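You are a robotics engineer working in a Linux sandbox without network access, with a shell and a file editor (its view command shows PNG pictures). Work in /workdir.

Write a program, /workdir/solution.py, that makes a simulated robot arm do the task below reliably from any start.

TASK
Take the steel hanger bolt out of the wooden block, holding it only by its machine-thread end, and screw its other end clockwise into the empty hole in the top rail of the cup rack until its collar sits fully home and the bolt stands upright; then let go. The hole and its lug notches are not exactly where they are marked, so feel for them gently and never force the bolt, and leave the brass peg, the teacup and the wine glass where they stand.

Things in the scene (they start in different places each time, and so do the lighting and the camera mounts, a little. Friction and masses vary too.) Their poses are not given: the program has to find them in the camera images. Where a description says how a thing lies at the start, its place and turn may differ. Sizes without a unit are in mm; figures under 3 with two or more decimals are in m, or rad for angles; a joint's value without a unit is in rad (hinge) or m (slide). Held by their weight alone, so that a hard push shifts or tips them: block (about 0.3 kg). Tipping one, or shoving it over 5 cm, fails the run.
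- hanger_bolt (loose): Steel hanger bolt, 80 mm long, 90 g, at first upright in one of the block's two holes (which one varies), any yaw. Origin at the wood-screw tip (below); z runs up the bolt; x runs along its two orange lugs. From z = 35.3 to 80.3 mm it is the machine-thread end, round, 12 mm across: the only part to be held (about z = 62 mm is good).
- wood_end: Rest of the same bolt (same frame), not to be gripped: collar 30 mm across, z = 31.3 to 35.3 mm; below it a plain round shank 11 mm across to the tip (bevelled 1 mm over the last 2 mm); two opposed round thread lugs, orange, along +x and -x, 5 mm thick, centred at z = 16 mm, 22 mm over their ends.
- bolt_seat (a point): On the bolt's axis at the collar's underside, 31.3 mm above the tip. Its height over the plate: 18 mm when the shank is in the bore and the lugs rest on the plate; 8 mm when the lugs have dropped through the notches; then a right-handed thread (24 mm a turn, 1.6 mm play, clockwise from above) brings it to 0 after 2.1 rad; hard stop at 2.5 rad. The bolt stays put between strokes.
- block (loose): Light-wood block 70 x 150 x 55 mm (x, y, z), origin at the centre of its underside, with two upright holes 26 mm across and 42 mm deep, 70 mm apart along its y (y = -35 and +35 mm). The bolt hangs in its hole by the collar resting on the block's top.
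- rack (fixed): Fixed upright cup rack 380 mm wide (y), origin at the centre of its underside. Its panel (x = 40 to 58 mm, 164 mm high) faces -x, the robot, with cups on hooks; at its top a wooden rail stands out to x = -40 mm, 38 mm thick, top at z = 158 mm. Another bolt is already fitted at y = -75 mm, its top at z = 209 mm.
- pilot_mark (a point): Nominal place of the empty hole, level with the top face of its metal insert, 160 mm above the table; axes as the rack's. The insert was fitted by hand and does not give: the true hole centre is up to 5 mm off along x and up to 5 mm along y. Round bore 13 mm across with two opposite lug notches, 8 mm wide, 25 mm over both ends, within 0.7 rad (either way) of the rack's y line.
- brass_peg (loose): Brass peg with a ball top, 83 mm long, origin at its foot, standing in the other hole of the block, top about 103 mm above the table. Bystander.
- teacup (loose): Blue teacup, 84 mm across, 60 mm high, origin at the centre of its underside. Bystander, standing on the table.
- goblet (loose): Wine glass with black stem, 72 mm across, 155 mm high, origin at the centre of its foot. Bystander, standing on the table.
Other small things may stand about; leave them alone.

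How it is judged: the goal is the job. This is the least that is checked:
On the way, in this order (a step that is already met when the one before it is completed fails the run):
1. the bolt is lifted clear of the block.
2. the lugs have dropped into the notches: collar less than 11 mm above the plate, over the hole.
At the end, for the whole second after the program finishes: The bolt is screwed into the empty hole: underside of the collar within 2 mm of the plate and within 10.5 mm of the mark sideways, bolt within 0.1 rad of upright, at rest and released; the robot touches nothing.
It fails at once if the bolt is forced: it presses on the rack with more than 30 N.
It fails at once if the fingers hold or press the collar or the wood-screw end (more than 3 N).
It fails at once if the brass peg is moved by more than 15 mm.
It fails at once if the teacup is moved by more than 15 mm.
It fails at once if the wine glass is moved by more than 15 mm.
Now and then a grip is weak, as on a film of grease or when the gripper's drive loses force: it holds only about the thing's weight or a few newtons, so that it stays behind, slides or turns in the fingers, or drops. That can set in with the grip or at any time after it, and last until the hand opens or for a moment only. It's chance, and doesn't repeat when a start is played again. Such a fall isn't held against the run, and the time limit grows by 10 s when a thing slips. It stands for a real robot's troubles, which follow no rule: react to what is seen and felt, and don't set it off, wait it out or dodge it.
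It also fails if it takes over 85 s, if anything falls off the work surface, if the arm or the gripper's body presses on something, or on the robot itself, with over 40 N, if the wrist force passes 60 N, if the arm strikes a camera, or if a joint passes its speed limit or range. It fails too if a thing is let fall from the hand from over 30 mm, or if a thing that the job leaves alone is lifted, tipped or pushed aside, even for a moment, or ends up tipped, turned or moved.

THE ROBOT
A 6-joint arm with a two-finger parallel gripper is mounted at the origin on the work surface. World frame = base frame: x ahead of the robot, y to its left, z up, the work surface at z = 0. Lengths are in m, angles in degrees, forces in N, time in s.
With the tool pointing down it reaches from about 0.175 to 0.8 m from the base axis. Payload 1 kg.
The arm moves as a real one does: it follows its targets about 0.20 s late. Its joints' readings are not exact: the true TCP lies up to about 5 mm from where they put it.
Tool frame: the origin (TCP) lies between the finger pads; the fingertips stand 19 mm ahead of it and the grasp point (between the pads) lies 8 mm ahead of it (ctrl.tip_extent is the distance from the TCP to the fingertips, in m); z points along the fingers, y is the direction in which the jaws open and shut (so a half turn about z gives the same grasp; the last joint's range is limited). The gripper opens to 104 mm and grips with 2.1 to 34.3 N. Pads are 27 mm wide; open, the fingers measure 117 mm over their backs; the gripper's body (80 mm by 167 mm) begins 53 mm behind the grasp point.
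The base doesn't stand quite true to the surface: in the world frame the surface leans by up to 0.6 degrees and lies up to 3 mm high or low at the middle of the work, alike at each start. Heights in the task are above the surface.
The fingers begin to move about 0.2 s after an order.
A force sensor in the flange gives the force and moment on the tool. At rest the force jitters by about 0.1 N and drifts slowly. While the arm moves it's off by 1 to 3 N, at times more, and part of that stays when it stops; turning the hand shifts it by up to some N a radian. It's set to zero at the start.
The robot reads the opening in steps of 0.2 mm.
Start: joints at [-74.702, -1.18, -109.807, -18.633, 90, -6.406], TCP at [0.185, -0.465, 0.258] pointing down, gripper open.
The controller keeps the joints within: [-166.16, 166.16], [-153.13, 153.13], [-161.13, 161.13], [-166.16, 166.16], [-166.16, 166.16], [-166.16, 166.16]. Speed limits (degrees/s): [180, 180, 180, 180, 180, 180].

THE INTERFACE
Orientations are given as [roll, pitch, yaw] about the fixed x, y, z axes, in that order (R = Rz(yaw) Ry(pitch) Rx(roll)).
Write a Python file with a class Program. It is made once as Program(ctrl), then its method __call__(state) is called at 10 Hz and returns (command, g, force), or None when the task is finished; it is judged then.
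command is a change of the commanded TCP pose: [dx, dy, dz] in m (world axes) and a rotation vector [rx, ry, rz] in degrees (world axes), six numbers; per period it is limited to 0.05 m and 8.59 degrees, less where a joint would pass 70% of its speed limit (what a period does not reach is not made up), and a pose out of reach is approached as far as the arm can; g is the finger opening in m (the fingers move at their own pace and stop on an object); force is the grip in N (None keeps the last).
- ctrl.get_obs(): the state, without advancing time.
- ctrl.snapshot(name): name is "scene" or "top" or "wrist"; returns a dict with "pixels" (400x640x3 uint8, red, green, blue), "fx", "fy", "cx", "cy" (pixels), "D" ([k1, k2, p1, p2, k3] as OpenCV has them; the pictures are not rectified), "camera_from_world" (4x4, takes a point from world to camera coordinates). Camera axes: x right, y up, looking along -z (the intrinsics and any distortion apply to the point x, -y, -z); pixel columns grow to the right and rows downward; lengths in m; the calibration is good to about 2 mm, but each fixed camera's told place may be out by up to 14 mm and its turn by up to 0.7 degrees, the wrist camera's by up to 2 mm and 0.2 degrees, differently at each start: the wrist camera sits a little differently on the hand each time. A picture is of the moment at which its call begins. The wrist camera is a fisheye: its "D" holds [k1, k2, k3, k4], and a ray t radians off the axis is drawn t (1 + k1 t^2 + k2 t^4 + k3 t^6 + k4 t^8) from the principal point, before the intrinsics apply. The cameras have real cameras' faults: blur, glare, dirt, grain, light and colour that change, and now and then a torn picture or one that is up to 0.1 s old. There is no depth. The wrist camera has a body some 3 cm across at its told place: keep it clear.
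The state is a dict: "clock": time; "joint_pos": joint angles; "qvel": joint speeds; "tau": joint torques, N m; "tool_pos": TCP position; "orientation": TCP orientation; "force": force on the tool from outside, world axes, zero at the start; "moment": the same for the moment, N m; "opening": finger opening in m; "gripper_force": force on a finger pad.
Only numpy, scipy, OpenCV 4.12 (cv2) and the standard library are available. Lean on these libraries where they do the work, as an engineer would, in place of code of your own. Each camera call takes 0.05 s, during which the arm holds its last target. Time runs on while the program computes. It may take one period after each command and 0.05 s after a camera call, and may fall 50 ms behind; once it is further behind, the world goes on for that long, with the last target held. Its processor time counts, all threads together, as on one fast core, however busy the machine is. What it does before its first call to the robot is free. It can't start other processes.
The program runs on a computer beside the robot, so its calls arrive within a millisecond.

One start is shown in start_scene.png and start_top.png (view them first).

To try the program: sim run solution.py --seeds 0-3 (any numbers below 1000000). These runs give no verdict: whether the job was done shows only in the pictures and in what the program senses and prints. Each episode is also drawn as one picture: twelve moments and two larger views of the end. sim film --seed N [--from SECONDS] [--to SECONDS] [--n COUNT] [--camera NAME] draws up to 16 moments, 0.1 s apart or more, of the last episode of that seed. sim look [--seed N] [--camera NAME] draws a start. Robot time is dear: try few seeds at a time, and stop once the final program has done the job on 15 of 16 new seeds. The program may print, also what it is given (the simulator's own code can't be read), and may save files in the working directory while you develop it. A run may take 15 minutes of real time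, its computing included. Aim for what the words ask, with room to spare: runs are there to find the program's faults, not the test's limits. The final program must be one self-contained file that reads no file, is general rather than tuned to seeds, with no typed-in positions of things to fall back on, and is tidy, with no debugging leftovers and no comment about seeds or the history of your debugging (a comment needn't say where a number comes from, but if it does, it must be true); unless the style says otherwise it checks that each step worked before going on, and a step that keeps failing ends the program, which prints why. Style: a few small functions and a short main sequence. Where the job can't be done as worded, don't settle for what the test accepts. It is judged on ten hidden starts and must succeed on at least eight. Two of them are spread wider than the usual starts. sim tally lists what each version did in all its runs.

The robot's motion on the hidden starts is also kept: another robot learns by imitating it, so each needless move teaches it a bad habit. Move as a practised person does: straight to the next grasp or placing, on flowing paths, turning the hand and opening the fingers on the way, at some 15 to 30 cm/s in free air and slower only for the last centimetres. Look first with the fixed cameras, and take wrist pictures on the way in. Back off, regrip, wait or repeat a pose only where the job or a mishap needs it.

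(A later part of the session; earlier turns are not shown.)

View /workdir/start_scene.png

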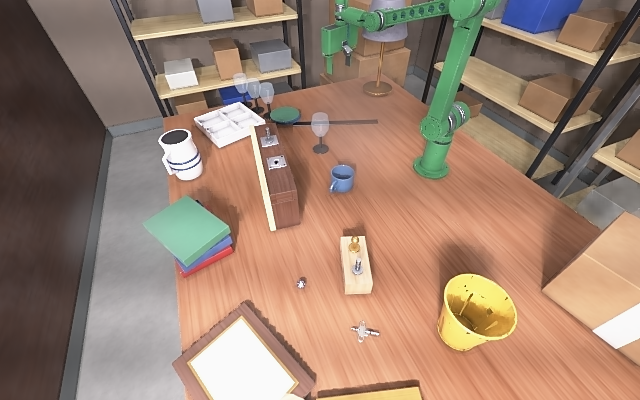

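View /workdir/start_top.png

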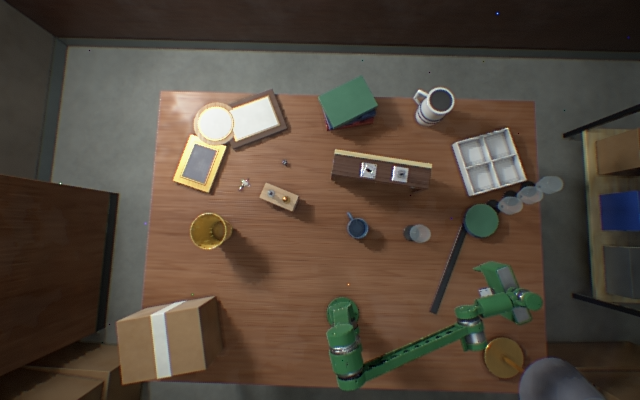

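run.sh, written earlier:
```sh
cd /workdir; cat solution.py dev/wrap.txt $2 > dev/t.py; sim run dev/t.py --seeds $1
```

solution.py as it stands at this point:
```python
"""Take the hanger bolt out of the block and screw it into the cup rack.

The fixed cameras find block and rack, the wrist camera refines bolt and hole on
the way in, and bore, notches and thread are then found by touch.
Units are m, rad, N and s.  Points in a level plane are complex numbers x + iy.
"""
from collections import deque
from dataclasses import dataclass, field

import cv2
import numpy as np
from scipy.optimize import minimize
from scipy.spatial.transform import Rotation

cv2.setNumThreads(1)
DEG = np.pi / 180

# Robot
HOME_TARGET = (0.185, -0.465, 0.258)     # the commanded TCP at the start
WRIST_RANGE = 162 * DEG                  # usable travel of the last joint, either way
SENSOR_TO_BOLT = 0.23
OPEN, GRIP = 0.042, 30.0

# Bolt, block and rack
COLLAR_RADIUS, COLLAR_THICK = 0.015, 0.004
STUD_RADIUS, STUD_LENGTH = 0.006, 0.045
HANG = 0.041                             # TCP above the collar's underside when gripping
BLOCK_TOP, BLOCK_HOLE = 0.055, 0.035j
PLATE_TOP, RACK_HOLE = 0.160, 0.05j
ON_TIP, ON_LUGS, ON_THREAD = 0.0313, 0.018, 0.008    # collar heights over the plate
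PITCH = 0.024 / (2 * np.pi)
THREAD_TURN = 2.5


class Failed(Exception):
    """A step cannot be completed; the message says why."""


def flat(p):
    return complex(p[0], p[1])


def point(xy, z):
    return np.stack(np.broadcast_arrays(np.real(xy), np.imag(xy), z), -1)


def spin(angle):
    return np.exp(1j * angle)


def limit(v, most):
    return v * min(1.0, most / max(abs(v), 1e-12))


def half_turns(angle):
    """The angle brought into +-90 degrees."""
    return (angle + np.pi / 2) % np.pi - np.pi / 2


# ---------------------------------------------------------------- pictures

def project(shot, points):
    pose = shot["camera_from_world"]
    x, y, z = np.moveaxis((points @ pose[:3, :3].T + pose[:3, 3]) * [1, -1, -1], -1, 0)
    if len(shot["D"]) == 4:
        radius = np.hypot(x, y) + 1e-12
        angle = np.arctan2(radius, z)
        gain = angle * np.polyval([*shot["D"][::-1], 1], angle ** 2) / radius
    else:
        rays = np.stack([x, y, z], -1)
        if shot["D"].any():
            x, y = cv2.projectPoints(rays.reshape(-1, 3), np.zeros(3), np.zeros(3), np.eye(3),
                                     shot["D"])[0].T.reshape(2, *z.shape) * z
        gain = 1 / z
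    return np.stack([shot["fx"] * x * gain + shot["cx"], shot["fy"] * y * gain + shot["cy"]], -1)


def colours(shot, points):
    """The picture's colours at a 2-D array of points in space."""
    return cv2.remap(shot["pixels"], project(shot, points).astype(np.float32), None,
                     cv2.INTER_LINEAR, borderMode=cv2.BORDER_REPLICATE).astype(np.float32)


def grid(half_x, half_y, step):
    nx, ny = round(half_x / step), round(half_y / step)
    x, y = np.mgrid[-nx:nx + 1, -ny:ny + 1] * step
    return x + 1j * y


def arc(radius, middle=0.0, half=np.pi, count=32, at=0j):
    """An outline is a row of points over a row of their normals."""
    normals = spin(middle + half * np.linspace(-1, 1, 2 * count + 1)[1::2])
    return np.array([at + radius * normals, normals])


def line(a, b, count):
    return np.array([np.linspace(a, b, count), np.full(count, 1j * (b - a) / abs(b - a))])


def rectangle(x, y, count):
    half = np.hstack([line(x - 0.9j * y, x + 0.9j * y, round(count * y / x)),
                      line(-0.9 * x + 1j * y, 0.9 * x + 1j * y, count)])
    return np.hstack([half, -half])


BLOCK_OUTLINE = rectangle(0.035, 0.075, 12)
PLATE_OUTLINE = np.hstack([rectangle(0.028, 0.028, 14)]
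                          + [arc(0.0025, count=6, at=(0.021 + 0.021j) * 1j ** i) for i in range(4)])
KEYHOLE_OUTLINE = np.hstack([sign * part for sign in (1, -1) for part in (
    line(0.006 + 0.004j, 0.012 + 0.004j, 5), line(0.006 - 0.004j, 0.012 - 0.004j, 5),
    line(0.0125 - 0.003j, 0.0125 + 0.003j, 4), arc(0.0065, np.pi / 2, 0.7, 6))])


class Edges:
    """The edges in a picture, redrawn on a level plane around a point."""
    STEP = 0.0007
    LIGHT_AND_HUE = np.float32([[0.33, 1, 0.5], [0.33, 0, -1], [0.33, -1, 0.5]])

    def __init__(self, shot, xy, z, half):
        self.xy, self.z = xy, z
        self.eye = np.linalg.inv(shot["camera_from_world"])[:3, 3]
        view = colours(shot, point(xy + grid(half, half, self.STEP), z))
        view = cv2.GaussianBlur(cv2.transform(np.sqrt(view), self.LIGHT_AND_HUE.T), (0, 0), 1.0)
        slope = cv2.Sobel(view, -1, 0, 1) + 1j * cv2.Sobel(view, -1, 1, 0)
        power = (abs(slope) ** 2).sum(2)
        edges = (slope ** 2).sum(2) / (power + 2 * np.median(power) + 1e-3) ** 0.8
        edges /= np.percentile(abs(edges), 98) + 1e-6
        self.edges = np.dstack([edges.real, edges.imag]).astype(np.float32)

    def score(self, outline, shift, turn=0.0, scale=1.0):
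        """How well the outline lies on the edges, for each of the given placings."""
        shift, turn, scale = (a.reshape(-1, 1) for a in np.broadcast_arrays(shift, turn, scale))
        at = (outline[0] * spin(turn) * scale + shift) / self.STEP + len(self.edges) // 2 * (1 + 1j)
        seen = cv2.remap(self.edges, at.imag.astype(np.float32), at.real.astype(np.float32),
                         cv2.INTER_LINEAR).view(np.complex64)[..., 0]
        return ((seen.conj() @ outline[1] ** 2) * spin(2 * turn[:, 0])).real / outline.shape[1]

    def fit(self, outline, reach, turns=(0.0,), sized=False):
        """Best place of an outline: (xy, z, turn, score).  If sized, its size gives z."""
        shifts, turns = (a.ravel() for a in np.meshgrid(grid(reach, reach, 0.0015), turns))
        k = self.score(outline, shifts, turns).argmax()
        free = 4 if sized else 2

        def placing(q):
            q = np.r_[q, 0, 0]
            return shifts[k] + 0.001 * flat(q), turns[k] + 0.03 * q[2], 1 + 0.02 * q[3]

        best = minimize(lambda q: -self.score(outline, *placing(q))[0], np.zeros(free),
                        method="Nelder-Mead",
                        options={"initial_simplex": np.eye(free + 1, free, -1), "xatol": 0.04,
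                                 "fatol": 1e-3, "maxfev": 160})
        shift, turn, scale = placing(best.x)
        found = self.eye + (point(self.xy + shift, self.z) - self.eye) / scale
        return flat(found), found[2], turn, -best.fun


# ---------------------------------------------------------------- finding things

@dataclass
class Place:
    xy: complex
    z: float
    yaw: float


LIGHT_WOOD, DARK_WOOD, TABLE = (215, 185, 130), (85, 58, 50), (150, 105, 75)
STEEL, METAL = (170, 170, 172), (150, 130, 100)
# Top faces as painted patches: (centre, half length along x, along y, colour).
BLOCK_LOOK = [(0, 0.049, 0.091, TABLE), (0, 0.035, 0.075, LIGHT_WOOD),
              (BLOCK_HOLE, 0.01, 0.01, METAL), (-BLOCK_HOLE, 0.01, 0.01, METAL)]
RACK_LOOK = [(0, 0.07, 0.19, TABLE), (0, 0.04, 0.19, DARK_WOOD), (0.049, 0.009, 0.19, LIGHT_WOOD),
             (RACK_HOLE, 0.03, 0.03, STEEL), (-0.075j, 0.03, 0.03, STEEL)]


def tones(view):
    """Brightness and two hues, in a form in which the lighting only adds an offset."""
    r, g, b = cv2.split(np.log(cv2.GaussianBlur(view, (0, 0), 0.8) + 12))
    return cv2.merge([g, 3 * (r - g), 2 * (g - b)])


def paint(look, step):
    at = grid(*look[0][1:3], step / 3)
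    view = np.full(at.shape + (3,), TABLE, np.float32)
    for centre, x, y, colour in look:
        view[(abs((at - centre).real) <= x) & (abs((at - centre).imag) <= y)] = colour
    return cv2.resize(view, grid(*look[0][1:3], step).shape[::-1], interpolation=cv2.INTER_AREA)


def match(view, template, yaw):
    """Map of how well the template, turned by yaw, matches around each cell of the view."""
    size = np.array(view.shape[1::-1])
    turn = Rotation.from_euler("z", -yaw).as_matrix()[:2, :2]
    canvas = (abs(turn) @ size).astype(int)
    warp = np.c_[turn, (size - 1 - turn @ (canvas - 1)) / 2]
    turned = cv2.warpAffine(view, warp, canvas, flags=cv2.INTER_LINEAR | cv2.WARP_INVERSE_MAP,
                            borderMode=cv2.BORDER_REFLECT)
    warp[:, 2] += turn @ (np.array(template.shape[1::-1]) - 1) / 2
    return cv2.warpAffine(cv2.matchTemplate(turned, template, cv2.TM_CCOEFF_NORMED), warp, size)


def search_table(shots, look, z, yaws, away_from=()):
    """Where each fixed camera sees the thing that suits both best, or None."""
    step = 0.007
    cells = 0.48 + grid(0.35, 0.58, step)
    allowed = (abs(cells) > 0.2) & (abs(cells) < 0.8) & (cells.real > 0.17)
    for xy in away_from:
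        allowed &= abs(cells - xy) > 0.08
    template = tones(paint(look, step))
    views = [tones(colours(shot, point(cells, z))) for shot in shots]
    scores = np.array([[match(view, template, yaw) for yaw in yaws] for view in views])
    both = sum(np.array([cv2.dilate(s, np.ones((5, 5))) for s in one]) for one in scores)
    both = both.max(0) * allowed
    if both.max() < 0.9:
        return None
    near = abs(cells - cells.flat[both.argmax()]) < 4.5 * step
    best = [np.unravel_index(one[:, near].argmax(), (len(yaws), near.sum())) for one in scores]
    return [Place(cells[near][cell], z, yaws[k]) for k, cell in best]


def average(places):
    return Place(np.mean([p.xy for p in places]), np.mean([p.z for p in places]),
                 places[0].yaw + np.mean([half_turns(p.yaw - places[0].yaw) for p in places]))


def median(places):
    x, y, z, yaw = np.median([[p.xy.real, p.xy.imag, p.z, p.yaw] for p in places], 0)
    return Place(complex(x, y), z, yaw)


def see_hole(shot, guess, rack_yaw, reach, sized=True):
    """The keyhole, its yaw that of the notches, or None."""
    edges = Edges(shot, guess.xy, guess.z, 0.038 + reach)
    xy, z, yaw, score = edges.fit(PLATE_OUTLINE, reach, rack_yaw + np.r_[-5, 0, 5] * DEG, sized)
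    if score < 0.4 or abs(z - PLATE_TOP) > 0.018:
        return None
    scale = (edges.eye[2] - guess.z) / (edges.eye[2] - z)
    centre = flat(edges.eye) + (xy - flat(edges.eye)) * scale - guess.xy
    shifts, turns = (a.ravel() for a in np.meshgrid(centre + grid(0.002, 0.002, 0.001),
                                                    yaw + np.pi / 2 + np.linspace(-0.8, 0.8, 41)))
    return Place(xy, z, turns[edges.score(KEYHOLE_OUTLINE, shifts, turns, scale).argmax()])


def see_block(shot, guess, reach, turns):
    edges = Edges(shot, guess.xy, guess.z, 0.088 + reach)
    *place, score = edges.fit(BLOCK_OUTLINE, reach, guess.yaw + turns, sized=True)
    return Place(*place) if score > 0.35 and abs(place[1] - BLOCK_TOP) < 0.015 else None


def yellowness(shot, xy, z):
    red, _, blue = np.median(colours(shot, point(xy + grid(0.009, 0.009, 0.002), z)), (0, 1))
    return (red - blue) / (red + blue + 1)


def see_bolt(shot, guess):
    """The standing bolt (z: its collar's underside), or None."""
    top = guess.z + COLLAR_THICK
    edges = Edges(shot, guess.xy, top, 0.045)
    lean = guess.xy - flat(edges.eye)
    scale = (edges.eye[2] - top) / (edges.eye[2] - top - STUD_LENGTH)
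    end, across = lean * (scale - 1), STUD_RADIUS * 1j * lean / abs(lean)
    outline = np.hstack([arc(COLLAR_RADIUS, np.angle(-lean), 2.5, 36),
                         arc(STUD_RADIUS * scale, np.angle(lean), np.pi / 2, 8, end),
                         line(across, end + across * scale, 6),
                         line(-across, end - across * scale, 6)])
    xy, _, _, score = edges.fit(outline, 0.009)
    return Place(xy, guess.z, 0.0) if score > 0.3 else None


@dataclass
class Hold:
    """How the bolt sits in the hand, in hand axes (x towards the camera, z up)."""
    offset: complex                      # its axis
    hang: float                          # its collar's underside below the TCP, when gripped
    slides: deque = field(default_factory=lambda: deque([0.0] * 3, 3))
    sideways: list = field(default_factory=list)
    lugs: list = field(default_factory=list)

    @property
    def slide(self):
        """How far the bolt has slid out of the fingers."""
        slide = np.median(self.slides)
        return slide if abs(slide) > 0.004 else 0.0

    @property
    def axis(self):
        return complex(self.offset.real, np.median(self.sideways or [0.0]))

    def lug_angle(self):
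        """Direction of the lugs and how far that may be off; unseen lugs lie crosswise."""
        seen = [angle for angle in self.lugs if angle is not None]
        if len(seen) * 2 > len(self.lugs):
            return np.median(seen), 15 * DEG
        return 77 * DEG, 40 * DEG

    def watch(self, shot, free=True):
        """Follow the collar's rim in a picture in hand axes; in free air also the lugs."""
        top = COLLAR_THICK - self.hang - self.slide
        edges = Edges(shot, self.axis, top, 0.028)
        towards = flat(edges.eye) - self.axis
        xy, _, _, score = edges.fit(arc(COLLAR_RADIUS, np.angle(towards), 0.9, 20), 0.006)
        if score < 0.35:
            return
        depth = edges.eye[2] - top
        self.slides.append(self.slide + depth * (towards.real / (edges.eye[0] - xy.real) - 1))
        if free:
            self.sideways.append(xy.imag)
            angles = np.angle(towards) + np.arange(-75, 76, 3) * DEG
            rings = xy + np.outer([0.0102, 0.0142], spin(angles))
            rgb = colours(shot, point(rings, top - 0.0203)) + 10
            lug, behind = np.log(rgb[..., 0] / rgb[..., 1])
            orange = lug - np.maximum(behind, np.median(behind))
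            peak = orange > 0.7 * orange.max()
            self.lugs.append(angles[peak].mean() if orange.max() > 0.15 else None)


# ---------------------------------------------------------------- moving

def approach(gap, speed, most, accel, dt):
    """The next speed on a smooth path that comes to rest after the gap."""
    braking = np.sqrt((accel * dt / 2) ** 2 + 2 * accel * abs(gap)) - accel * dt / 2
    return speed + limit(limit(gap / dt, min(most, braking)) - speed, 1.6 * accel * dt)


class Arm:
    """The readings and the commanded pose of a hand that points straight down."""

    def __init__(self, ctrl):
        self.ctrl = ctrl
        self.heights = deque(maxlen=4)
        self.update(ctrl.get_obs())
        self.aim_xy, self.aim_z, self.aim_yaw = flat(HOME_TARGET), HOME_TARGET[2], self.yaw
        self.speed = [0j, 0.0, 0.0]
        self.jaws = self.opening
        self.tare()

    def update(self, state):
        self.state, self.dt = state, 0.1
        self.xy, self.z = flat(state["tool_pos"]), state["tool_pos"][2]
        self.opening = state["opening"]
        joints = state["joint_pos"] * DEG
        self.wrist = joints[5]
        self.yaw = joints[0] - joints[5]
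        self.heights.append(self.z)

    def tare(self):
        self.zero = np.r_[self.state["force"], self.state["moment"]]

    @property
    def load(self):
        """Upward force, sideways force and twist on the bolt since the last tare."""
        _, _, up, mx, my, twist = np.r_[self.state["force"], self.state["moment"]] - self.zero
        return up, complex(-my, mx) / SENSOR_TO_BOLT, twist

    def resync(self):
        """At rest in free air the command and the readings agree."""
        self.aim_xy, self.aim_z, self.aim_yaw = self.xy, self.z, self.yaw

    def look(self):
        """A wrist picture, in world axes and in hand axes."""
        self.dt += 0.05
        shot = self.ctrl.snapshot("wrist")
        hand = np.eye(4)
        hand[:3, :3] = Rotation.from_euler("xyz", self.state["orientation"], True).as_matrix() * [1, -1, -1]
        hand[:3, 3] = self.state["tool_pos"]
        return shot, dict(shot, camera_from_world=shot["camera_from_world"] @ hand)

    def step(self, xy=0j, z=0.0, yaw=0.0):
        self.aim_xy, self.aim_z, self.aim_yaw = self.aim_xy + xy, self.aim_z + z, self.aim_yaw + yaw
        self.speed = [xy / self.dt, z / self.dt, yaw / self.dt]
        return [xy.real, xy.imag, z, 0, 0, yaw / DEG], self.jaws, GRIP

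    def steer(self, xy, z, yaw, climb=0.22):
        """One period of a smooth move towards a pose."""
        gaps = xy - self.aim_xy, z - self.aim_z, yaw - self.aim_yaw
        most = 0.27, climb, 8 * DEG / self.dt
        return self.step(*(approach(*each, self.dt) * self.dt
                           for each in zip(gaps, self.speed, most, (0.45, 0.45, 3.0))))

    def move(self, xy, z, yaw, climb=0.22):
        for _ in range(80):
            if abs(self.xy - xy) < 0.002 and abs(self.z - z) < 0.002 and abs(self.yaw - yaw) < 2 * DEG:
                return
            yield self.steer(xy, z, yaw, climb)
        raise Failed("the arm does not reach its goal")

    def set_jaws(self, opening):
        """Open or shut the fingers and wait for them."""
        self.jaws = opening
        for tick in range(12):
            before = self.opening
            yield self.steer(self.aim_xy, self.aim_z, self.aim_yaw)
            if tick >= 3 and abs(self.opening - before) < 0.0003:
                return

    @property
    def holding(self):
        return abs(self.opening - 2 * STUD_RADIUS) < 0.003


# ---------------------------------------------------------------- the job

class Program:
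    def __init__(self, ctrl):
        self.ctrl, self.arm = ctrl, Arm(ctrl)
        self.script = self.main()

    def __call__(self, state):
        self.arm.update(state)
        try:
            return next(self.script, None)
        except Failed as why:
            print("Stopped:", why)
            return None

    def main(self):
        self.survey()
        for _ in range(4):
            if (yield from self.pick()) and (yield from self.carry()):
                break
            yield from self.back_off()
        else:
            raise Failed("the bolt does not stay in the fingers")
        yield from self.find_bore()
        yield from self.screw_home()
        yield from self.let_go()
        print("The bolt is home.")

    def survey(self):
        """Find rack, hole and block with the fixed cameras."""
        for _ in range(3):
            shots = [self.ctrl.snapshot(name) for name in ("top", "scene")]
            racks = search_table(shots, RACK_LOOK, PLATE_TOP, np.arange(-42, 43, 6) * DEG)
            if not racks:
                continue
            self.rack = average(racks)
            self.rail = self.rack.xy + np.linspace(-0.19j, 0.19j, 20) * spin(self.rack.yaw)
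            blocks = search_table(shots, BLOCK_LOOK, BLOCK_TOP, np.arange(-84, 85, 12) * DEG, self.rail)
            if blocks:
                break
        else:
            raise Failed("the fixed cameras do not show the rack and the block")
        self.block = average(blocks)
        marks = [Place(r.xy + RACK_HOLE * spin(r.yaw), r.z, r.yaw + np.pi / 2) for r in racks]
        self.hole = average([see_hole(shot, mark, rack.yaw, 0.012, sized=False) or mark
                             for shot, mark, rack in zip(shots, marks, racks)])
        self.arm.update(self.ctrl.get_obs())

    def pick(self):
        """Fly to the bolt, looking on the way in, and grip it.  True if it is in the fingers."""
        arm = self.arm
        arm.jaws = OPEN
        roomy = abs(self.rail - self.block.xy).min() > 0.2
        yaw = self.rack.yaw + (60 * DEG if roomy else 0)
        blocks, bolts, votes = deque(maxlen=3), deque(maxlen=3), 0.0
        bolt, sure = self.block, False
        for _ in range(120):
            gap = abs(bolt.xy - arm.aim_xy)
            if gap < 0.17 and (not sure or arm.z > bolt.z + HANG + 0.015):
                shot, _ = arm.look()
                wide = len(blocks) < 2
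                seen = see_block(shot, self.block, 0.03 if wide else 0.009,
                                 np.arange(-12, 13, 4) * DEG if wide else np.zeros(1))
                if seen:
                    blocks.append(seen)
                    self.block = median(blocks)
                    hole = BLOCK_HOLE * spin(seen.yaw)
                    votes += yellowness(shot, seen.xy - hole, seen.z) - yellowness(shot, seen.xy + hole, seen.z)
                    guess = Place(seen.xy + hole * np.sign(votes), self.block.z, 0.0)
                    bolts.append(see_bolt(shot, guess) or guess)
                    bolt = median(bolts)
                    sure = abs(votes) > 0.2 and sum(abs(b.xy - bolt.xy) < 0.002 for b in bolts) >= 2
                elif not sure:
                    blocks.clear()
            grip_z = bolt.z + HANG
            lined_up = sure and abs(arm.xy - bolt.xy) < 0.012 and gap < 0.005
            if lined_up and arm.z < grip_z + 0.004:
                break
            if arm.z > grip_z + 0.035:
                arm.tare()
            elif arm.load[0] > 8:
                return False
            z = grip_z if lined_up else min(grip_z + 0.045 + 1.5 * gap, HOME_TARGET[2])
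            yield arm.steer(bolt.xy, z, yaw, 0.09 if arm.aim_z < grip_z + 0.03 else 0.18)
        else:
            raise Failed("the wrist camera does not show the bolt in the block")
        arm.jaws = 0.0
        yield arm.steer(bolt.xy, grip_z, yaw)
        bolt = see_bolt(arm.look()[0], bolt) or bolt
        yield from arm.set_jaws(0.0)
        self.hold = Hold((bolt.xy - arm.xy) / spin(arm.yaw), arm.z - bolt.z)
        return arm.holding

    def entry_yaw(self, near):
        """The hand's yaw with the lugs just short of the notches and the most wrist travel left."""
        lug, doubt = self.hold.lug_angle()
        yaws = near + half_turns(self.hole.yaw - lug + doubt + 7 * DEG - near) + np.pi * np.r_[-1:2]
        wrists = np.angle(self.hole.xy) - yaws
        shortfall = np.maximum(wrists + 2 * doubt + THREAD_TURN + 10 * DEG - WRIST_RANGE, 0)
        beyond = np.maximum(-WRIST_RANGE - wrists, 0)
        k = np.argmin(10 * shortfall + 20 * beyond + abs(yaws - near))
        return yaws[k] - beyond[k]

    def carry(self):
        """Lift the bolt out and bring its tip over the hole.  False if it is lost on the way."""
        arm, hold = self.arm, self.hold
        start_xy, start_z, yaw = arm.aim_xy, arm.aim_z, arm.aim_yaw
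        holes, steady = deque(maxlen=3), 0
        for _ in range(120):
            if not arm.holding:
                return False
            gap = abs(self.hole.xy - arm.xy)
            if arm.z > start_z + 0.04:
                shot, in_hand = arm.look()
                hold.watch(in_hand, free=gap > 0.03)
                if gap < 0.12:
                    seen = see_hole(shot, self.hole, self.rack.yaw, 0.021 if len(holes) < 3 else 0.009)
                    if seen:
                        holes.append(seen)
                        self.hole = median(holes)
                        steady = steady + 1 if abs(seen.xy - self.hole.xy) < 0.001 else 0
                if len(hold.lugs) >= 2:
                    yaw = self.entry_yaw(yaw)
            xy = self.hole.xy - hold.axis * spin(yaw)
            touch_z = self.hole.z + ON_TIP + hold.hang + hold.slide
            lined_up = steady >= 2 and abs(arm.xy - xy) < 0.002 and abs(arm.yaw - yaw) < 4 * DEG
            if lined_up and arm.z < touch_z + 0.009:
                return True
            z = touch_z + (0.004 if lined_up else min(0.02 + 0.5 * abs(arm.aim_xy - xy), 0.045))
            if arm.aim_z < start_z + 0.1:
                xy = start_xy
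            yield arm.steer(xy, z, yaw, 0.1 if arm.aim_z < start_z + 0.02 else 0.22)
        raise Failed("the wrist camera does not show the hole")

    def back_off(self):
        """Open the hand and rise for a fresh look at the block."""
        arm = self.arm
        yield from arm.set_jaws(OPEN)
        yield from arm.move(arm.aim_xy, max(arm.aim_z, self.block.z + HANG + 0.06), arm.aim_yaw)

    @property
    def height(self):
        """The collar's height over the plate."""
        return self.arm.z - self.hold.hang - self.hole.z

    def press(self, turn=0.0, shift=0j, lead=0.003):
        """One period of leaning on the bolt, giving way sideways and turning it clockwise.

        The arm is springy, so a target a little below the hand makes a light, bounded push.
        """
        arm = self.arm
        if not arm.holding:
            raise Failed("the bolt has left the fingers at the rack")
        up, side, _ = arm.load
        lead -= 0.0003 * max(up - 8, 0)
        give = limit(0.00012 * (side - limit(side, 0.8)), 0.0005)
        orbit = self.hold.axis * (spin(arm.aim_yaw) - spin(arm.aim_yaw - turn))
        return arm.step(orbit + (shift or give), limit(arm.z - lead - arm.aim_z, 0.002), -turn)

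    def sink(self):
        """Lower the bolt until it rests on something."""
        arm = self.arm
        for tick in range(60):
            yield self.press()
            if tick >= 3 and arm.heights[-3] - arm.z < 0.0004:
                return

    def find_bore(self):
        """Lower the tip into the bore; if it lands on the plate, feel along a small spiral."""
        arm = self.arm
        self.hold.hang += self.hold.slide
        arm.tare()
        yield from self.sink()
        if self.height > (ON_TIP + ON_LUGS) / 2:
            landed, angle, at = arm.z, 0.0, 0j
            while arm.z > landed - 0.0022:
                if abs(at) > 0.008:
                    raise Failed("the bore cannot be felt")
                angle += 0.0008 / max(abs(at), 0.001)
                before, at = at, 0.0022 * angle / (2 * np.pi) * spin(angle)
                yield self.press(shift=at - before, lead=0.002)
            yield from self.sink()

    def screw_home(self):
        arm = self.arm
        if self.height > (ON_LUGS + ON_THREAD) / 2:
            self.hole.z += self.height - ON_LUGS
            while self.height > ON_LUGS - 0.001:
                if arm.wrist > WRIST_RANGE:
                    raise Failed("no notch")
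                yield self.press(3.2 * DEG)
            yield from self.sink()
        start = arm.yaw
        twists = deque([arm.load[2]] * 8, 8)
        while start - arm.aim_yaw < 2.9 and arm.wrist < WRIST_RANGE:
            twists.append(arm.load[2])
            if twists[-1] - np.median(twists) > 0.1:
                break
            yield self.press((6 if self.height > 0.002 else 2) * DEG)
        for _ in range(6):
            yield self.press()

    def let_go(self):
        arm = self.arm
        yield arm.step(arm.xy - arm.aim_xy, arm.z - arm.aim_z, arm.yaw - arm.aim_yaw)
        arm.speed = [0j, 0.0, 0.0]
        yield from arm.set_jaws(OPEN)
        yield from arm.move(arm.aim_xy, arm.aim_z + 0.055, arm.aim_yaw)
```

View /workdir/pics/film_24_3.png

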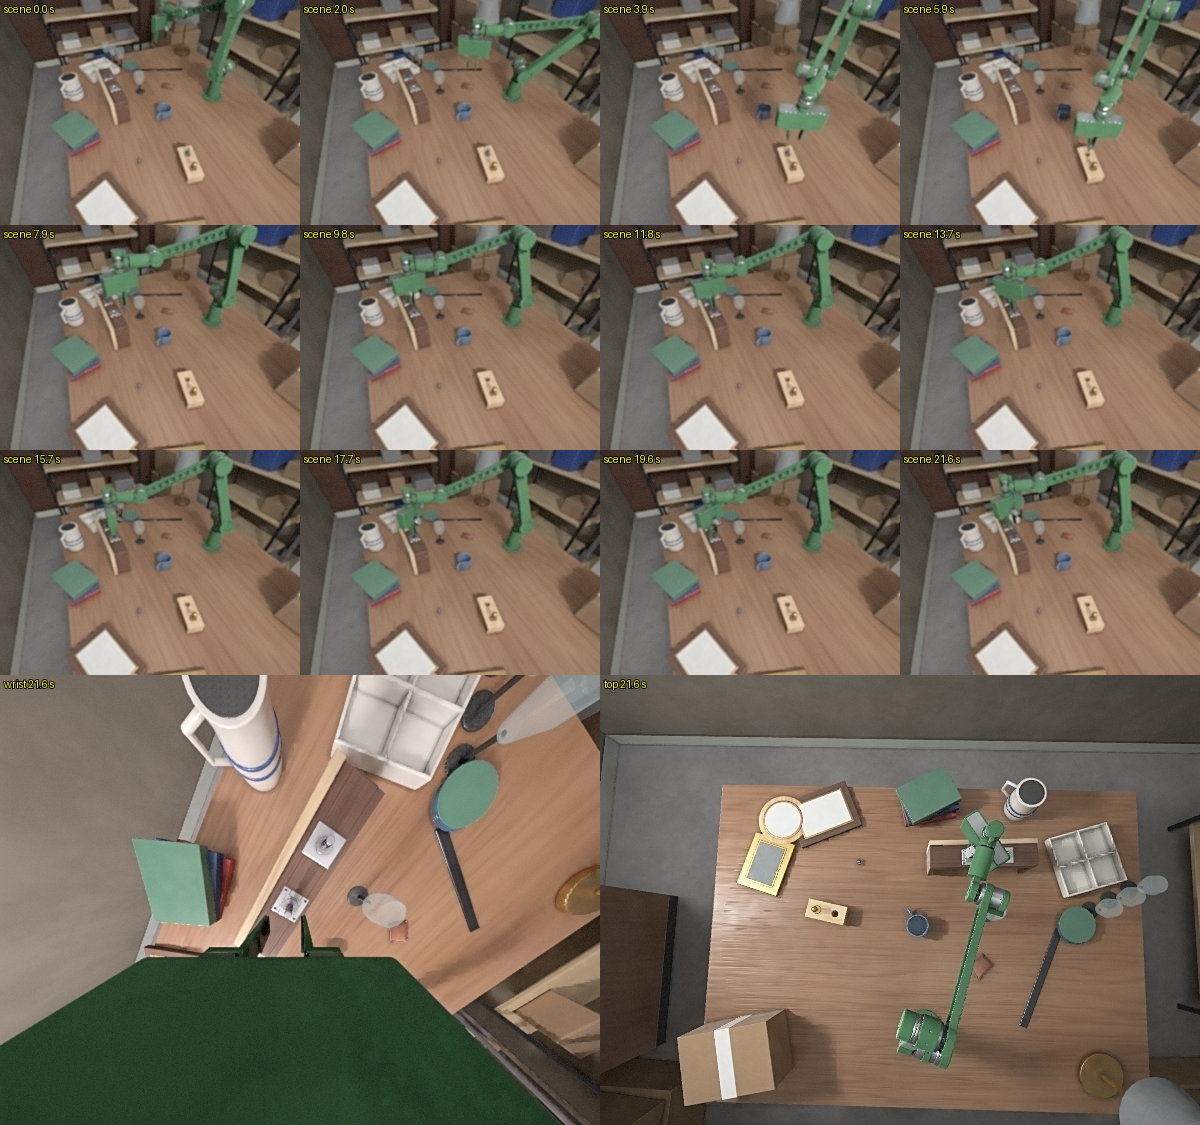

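```bash
cd /workdir; python3 - <<'E'
s=open('solution.py').read()
a=s.index('@dataclass\nclass Hold:'); b=s.index('# ---------------------------------------------------------------- moving')
s=s[:a]+'''@dataclass
class Hold:
    """How the bolt sits in the hand, in hand axes (x towards the camera, z up)."""
    axis: complex
    hang: float                          # its collar's underside below the TCP, when gripped
    slides: deque = field(default_factory=lambda: deque([0.0] * 3, 3))
    rims: list = field(default_factory=list)
    lugs: list = field(default_factory=list)

    @property
    def slide(self):
        """How far the bolt has slid out of the fingers (negative: into them)."""
        slide = np.median(self.slides)
        return slide if abs(slide) > 0.005 else 0.0

    def lug_angle(self):
        """Direction of the lugs and how far that may be off; the collar hides crosswise lugs."""
        seen = [angle for angle in self.lugs if angle is not None]
        if len(seen) * 2 > len(self.lugs):
            return np.median(seen), 12 * DEG
        return 77 * DEG, 35 * DEG

    def watch(self, shot, clear=False):
        """Follow the collar's rim; against a clear background also note its axis and the lugs."""
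        top = COLLAR_THICK - self.hang - self.slide
        edges = Edges(shot, self.axis, top, 0.028)
        towards = flat(edges.eye) - self.axis
        xy, _, _, score = edges.fit(arc(COLLAR_RADIUS, np.angle(towards), 0.9, 20), 0.006)
        if score < 0.35:
            return
        self.slides.append(top_of_axis(edges.eye, xy, top, self.axis, COLLAR_THICK - self.hang))
        if clear:
            self.lugs.append(see_lug(shot, xy, top, np.angle(towards)))
            if abs(xy - self.axis) < 0.0025 and len(self.rims) < 7:
                self.rims.append(Place(xy, top, 0.0))
                self.axis = median(self.rims).xy


'''.replace('top_of_axis(edges.eye, xy, top, self.axis, COLLAR_THICK - self.hang)','COLLAR_THICK - self.hang - height_on_axis(shot, Place(xy, top, 0.0), self.axis)')+s[b:]
s=s.replace('''@dataclass
class Hold:''','''def see_lug(shot, axis, collar_top, towards):
    """Direction of the orange lug that peeps out from under the collar, or None."""
    angles = towards + np.arange(-75, 76, 3) * DEG
    rings = axis + np.outer([0.0102, 0.0142], spin(angles))
    rgb = colours(shot, point(rings, collar_top - 0.0203)) + 10
    lug, behind = np.log(rgb[..., 0] / rgb[..., 1])
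    orange = lug - np.maximum(behind, np.median(behind))
    return angles[orange > 0.7 * orange.max()].mean() if orange.max() > 0.15 else None


def height_on_axis(shot, seen, axis):
    """The height at which the line of sight to a place passes an upright axis."""
    eye = eye_of(shot)
    return eye[2] - (eye[2] - seen.z) / ((seen.xy - flat(eye)) / (axis - flat(eye))).real


@dataclass
class Hold:''')
s=s.replace('self.eye = np.linalg.inv(shot["camera_from_world"])[:3, 3]','self.eye = eye_of(shot)')
s=s.replace('def colours(shot','''def eye_of(shot):
    return np.linalg.inv(shot["camera_from_world"])[:3, 3]


def colours(shot''')
s=s.replace('rectangle(0.028, 0.028, 14)','rectangle(0.0285, 0.0285, 14)').replace('(0.021 + 0.021j)','(0.0214 + 0.0214j)')
a=s.index('    def resync'); b=s.index('    def look')
s=s[:a]+'''    def relax(self):
        """Command the pose that the hand has now."""
        command = self.step(self.xy - self.aim_xy, self.z - self.aim_z, self.yaw - self.aim_yaw)
        self.speed = [0j, 0.0, 0.0]
        return command

'''+s[b:]
a=s.index('    def main(self)'); b=s.index('    def survey')
s=s[:a]+'''    def main(self):
        self.survey()
        for _ in range(4):
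            if (yield from self.pick()) and (yield from self.carry()):
                break
            yield from self.back_off()
        else:
            raise Failed("the bolt does not stay in the fingers")
        yield from self.find_bore()
        for _ in range(5):
            if (yield from self.find_notches()) and (yield from self.screw()):
                break
            yield from self.regrip()
        else:
            raise Failed("the bolt does not turn home")
        yield from self.let_go()
        print("The bolt is home.")

'''+s[b:]
s=s.replace('''                    bolts.append(see_bolt(shot, guess) or guess)
                    bolt = median(bolts)
''','''                    bolts.extend(filter(None, [see_bolt(shot, guess)]))
                    bolt = median(bolts) if bolts else guess
''')
s=s.replace('''        self.hold = Hold((bolt.xy - arm.xy) / spin(arm.yaw), arm.z - bolt.z)
        return arm.holding
''','''        self.hold = Hold((bolt.xy - arm.xy) / spin(arm.yaw), arm.z - bolt.z)
        return arm.holding and arm.state["gripper_force"] > GRIP / 3
''')
a=s.index('    def entry_yaw')
s=s[:a]+'''    def entry_yaw(self, near):
        """The hand's yaw that puts the lugs just short of the notches and leaves room to screw."""
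        lug, doubt = self.hold.lug_angle()
        yaws = near + half_turns(self.hole.yaw - lug + doubt - near) + np.pi * np.r_[-1:2]
        wrists = np.angle(self.hole.xy) - yaws
        shortfall = np.maximum(wrists + 2 * doubt + THREAD_TURN - WRIST_RANGE, 0)
        beyond = np.maximum(-WRIST_RANGE - wrists, 0)
        k = np.argmin(10 * shortfall + 20 * beyond + abs(yaws - near))
        return yaws[k] - beyond[k]

    def carry(self):
        """Lift the bolt out and bring its tip over the hole.  False if it stays at the block."""
        arm, hold = self.arm, self.hold
        start = Place(arm.aim_xy, arm.aim_z, arm.aim_yaw)
        holes, yaw, steady, lined_up = [], start.yaw, 0, False
        for _ in range(120):
            gap = abs(self.hole.xy - arm.xy)
            if not arm.holding:
                if gap < 0.005:
                    return True
                if abs(arm.xy - start.xy) > 0.01:
                    raise Failed("the bolt has fallen out of the fingers")
                return False
            if hold.slide > 0 and abs(arm.xy - start.xy) < 0.03:
                yield from self.put_back(start)
                return False
            if arm.z > start.z + 0.035:
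                shot, in_hand = arm.look()
                hold.watch(in_hand, clear=gap > 0.05)
                if gap < 0.12:
                    seen = see_hole(shot, self.hole, self.rack.yaw, 0.021 if steady == 0 else 0.009)
                    if seen:
                        holes.append(seen)
                        self.hole = median(holes[-3:])
                        self.hole.yaw = median(holes).yaw
                        steady = steady + 1 if abs(seen.xy - self.hole.xy) < 0.0015 else 0
                if len(hold.lugs) >= 2 and gap > 0.004:
                    yaw = self.entry_yaw(yaw)
            xy = self.hole.xy - hold.axis * spin(yaw)
            touch_z = self.hole.z + ON_TIP + hold.hang + hold.slide
            lined_up |= steady >= 3 and abs(arm.xy - xy) < 0.008 and abs(arm.yaw - yaw) < 15 * DEG
            if lined_up and arm.z < touch_z + 0.008 and abs(arm.xy - xy) < 0.0015:
                return True
            z = touch_z + (0.005 if lined_up else min(0.022 + 0.5 * abs(arm.aim_xy - xy), 0.045))
            yield arm.steer(xy if arm.aim_z > start.z + 0.1 else start.xy, z, yaw,
                            0.1 if arm.aim_z < start.z + 0.02 else 0.04 if lined_up else 0.22)
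        raise Failed("the wrist camera does not show the hole")

    def put_back(self, start):
        """Hang a bolt that is sliding out of the fingers back into the block."""
        arm = self.arm
        yield from arm.move(start.xy, arm.aim_z, arm.aim_yaw)
        arm.tare()
        while arm.holding and arm.z > start.z + self.hold.slide + 0.008 and arm.load[0] < 4:
            near = arm.aim_z < start.z + 0.06
            yield arm.steer(start.xy, start.z + self.hold.slide, arm.aim_yaw, 0.03 if near else 0.15)

    def back_off(self):
        """Open the hand and rise for a fresh look at the block."""
        arm = self.arm
        yield from arm.set_jaws(OPEN)
        yield from arm.move(arm.aim_xy, max(arm.aim_z, self.block.z + HANG + 0.06), arm.aim_yaw)

    @property
    def height(self):
        """The collar's height over the plate."""
        return self.arm.z - self.hold.hang - self.hold.slide - self.hole.z

    @property
    def slipped(self):
        return not self.arm.holding or self.hold.slide != 0 or self.height < -0.005

    def press(self, turn=0.0, shift=0j, lead=0.003):
        """One period of leaning on the bolt, giving way sideways and turning it clockwise.

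        The arm is springy, so a target a little below the hand makes a light, bounded push.
        """
        arm = self.arm
        up, side, _ = arm.load
        if arm.heights[-2] - arm.z > 0.0007 or shift:
            self.hold.watch(arm.look()[1])
        lead -= 0.0003 * max(up - 7, 0)
        give = limit(0.00012 * (side - limit(side, 0.8)), 0.0005)
        orbit = self.hold.axis * (spin(arm.aim_yaw) - spin(arm.aim_yaw - turn))
        return arm.step(orbit + (shift or give), limit(arm.z - lead - arm.aim_z, 0.003), -turn)

    def sink(self):
        """Lower the bolt until it rests, letting a notch's edge turn it in."""
        arm, slide = self.arm, self.hold.slide
        for tick in range(60):
            twist = arm.load[2]
            yield self.press(-0.25 * (twist - limit(twist, 0.05)), lead=0.0035)
            resting = tick >= 3 and arm.heights[-3] - arm.z < 0.0005
            if resting or not arm.holding or self.hold.slide < min(slide, 0) - 0.003 or self.height < -0.005:
                return

    def find_bore(self):
        """Lower the tip into the bore; if it lands on the plate, feel along a small spiral."""
        arm = self.arm
        arm.tare()
        yield from self.sink()
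        angle, at = 0.0, 0j
        while arm.holding and self.height > (ON_TIP + ON_LUGS) / 2:
            if abs(at) > 0.008 or self.hold.slide < -0.012:
                raise Failed("the bore cannot be felt")
            angle += 0.001 / max(abs(at), 0.001)
            before, at = at, 0.0022 * angle / (2 * np.pi) * spin(angle)
            yield self.press(shift=at - before, lead=0.002)
            if arm.heights[0] - arm.z > 0.0012:
                yield from self.sink()

    def find_notches(self):
        """Turn the bolt on its lugs until they drop through.  False if a new grip is needed."""
        arm, dropped = self.arm, self.height > ON_THREAD - 0.003
        while self.height > ON_THREAD + 0.004 and not self.slipped:
            if arm.aim_yaw < np.angle(arm.xy) - WRIST_RANGE or arm.load[2] > 0.25:
                return False
            yield self.press(3.5 * DEG)
            if arm.heights[-3] - arm.z > 0.001:
                yield from self.sink()
        if dropped and not self.slipped:
            self.hole.z += limit(self.height - ON_THREAD, 0.004)
        return not self.slipped

    def screw(self):
        """Follow the thread down until the bolt is snug.  False if a new grip is needed."""
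        arm = self.arm
        twists, lowest, yaw_then = deque([arm.load[2]], 15), arm.z, arm.yaw
        while not self.slipped and arm.aim_yaw > np.angle(arm.xy) - WRIST_RANGE:
            twists.append(arm.load[2])
            if twists[-1] - np.median(twists) > (0.06 if self.height < 0.001 else 0.15):
                return self.height < 0.004
            if arm.z < lowest - 0.0003:
                lowest, yaw_then = arm.z, arm.yaw
            elif yaw_then - arm.yaw > 50 * DEG:
                break
            yield self.press((7 if self.height > 0.0025 else 2.2) * DEG)
        return False

    def regrip(self):
        """Leave the bolt standing in the hole, wind the wrist back as needed and grip afresh."""
        arm = self.arm
        yield arm.relax()
        yield from arm.set_jaws(OPEN)
        axis = arm.aim_xy + self.hold.axis * spin(arm.yaw)
        for _ in range(3):
            shot, _ = arm.look()
            seen = see_bolt(shot, Place(axis, self.hole.z + ON_THREAD, 0.0))
            if seen:
                break
        else:
            raise Failed("the bolt is no longer in the hole")
        z = np.clip(height_on_axis(shot, seen, axis), self.hole.z, self.hole.z + ON_LUGS)
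        to_go = min((z - self.hole.z) / PITCH + 1.0, 4.0)
        yaw = max(arm.aim_yaw, np.angle(axis) - WRIST_RANGE + to_go)
        yield from arm.move(axis - self.hold.axis * spin(yaw), z + HANG, yaw)
        arm.tare()
        yield from arm.set_jaws(0.0)
        self.hold = Hold(self.hold.axis, arm.z - z)
        yield from self.sink()

    def let_go(self):
        arm = self.arm
        arm.jaws = OPEN
        yield arm.relax()
        yield from arm.set_jaws(OPEN)
        yield from arm.move(arm.aim_xy, arm.aim_z + 0.055, arm.aim_yaw)
'''
open('solution.py','w').write(s)
E
cat > dev/wig.txt <<'E'
def _fb(s):
    a=s.arm;a.tare();x0=a.aim_xy;peak=0
    while s.height>.0235:
        yield s.press();peak=max(peak,a.load[0])
    yield a.step(0j,a.z-.001-a.aim_z);P=[];x1=a.aim_xy
    for d in(1,-1,1j,-1j):
        for i in range(9): yield a.step(limit(x1+.0045*d*spin(a.aim_yaw)-a.aim_xy,.003))
        P.append(((a.xy-x0)/spin(a.aim_yaw)*1e3,a.load[1]/spin(a.aim_yaw)))
    for i in range(5): yield a.step(limit(x1-a.aim_xy,.003))
    print('WIG centre %.1f %.1f span %.1f %.1f peak %.1f'%((P[0][0]+P[1][0]).real/2,(P[2][0]+P[3][0]).imag/2,(P[0][0]-P[1][0]).real,(P[2][0]-P[3][0]).imag,peak),np.round([p[1] for p in P],1))
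    yield from _P.find_bore(s)
Program.find_bore=_fb
E
cat > dev/sum.py <<'E'
import pickle,sys,numpy as np
for f in sys.argv[1:]:
    log,sh=pickle.load(open(f,'rb'))
    C=[l for l in log if 'carry' in l['tag']];S=[l for l in log if l['tag']=='screw'];T=[l for l in log if any(k in l['tag'] for k in('bore','notch','screw','_fb'))]
    if not C or not T: print(f,'incomplete');continue
    H=C[-1]['hold'];D=np.degrees
    yaw=lambda l:l['st']['joint_pos'][0]-l['st']['joint_pos'][5]
    G=[l['st']['gripper_force'] for l in C+T];sl=[np.median(l['hold']['slides'])*1e3 for l in C+T]
    L=[l for l in log if 'let_go' in l['tag']]
    print(f[-14:-4],'ax0 %.1f ax %.1f %.1f'%(C[0]['hold']['axis'].real*1e3,H['axis'].real*1e3,H['axis'].imag*1e3),'blk %.1f hole %.1f'%(C[0]['block']['z']*1e3,C[-1]['hole']['z']*1e3),'lug %.0f/%.0f'%tuple(D(H['lug'])),
      'cal %.1f hend %.1f'%((T[-1]['hole']['z']-C[-1]['hole']['z'])*1e3,T[-1]['h']*1e3),'turn %.0f scr %.0f'%(yaw(T[0])-yaw(T[-1]),S and yaw(S[0])-yaw(S[-1]) or 0),'j6 %.0f..%.0f'%(T[0]['st']['joint_pos'][5],T[-1]['st']['joint_pos'][5]),
      'F %.1f side %.1f tw %.2f..%.2f'%(max(l['load'][0] for l in T),max(abs(l['load'][1]) for l in T),min(l['load'][2] for l in T),max(l['load'][2] for l in T+L)),'gmin %.0f sl %.1f..%.1f T %.1f'%(min(G),min(sl),max(sl),log[-1]['st']['clock']))
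E
rm data/r*; sh dev/run.sh 5-8 dev/wig.txt | grep -v drawn; python3 dev/sum.py data/r*
```

```text
seed 5: ran (22.57 s, 0.23 s of it while the program computed)
  peaks (forces smoothed over 0.04 s; joint_speed as a share of its limit): {'wrist_N': 10.32, 'joint_speed': 0.43}
  printed:
    WIG centre 0.8 -0.2 span 6.4 4.4 peak 1.3 [-3.8-0.8j  4.3-4.j   2.5-5.8j -0.1+0.5j]
    The bolt is home.
    /workdir/data/r7864922600.pkl PICK@0.0 set_jaws@4.8 CARRY@5.2 _FB@8.5 sink@14.4 FIND_NOTCHES@14.8 sink@15.8 SCREW@16.9 LET_GO@19.8 set_jaws@19.9 move@20.4 @21.3
seed 6: ran (23.55 s, 0.25 s of it while the program computed)
  peaks (forces smoothed over 0.04 s; joint_speed as a share of its limit): {'wrist_N': 12.45, 'joint_speed': 0.42}
  printed:
    WIG centre 0.8 -0.2 span 4.9 6.0 peak 0.6 [-2.4-0.7j  2.4-2.j   2.8-6.4j -0.4+2.8j]
    Stopped: the bolt is no longer in the hole
    /workdir/data/r7883383331.pkl PICK@0.0 set_jaws@4.6 CARRY@5.0 _FB@8.7 sink@14.1 REGRIP@15.4 set_jaws@15.5 move@16.1 set_jaws@16.4 sink@16.9 FIND_NOTCHES@17.4 SCREW@20.6 REGRIP@21.4 set_jaws@21.5 @22.1
seed 7: ran (24.12 s, 0.32 s of it while the program computed)
  peaks (forces smoothed over 0.04 s; joint_speed as a share of its limit): {'wrist_N': 1.45, 'joint_speed': 0.46}
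  printed:
    Stopped: the wrist camera does not show the hole
    /workdir/data/r7955363905.pkl PICK@0.0 set_jaws@4.7 CARRY@5.1 @22.8
seed 8: ran (25.07 s, 0.38 s of it while the program computed)
  peaks (forces smoothed over 0.04 s; joint_speed as a share of its limit): {'wrist_N': 10.98, 'joint_speed': 0.43}
  printed:
    WIG centre 0.8 0.6 span 5.1 5.9 peak 1.2 [-4.2+1.2j  0.3+0.2j  0.1-5.6j -0.6+6.3j]
    The bolt is home.
    /workdir/data/r7920892790.pkl PICK@0.0 set_jaws@4.9 CARRY@5.3 set_jaws@5.8 PICK@6.5 set_jaws@7.9 CARRY@8.3 _FB@11.5 sink@17.2 SCREW@19.2 LET_GO@22.3 set_jaws@22.4 move@22.9 @23.8
4 run
7864922600 ax0 0.4 ax -0.7 -0.5 blk 56.3 hole 154.6 lug 77/35 cal 2.4 hend 0.2 turn 177 scr 139 j6 -33..143 F 11.0 side 6.6 tw -0.22..0.08 gmin 30 sl -1.1..2.5 T 21.3
7883383331 ax0 1.3 ax -0.5 -0.1 blk 57.8 hole 155.4 lug 77/35 cal 4.3 hend 6.5 turn 144 scr 42 j6 -69..75 F 6.9 side 7.0 tw -0.05..0.33 gmin 30 sl -0.5..7.0 T 22.1
7920892790 ax0 0.5 ax -1.6 2.0 blk 54.7 hole 157.5 lug 19/12 cal -1.8 hend 0.5 turn 149 scr 148 j6 -92..56 F 10.6 side 6.4 tw -0.11..0.07 gmin 2 sl -0.6..1.3 T 23.8
data/r7955363905.pkl incomplete
```

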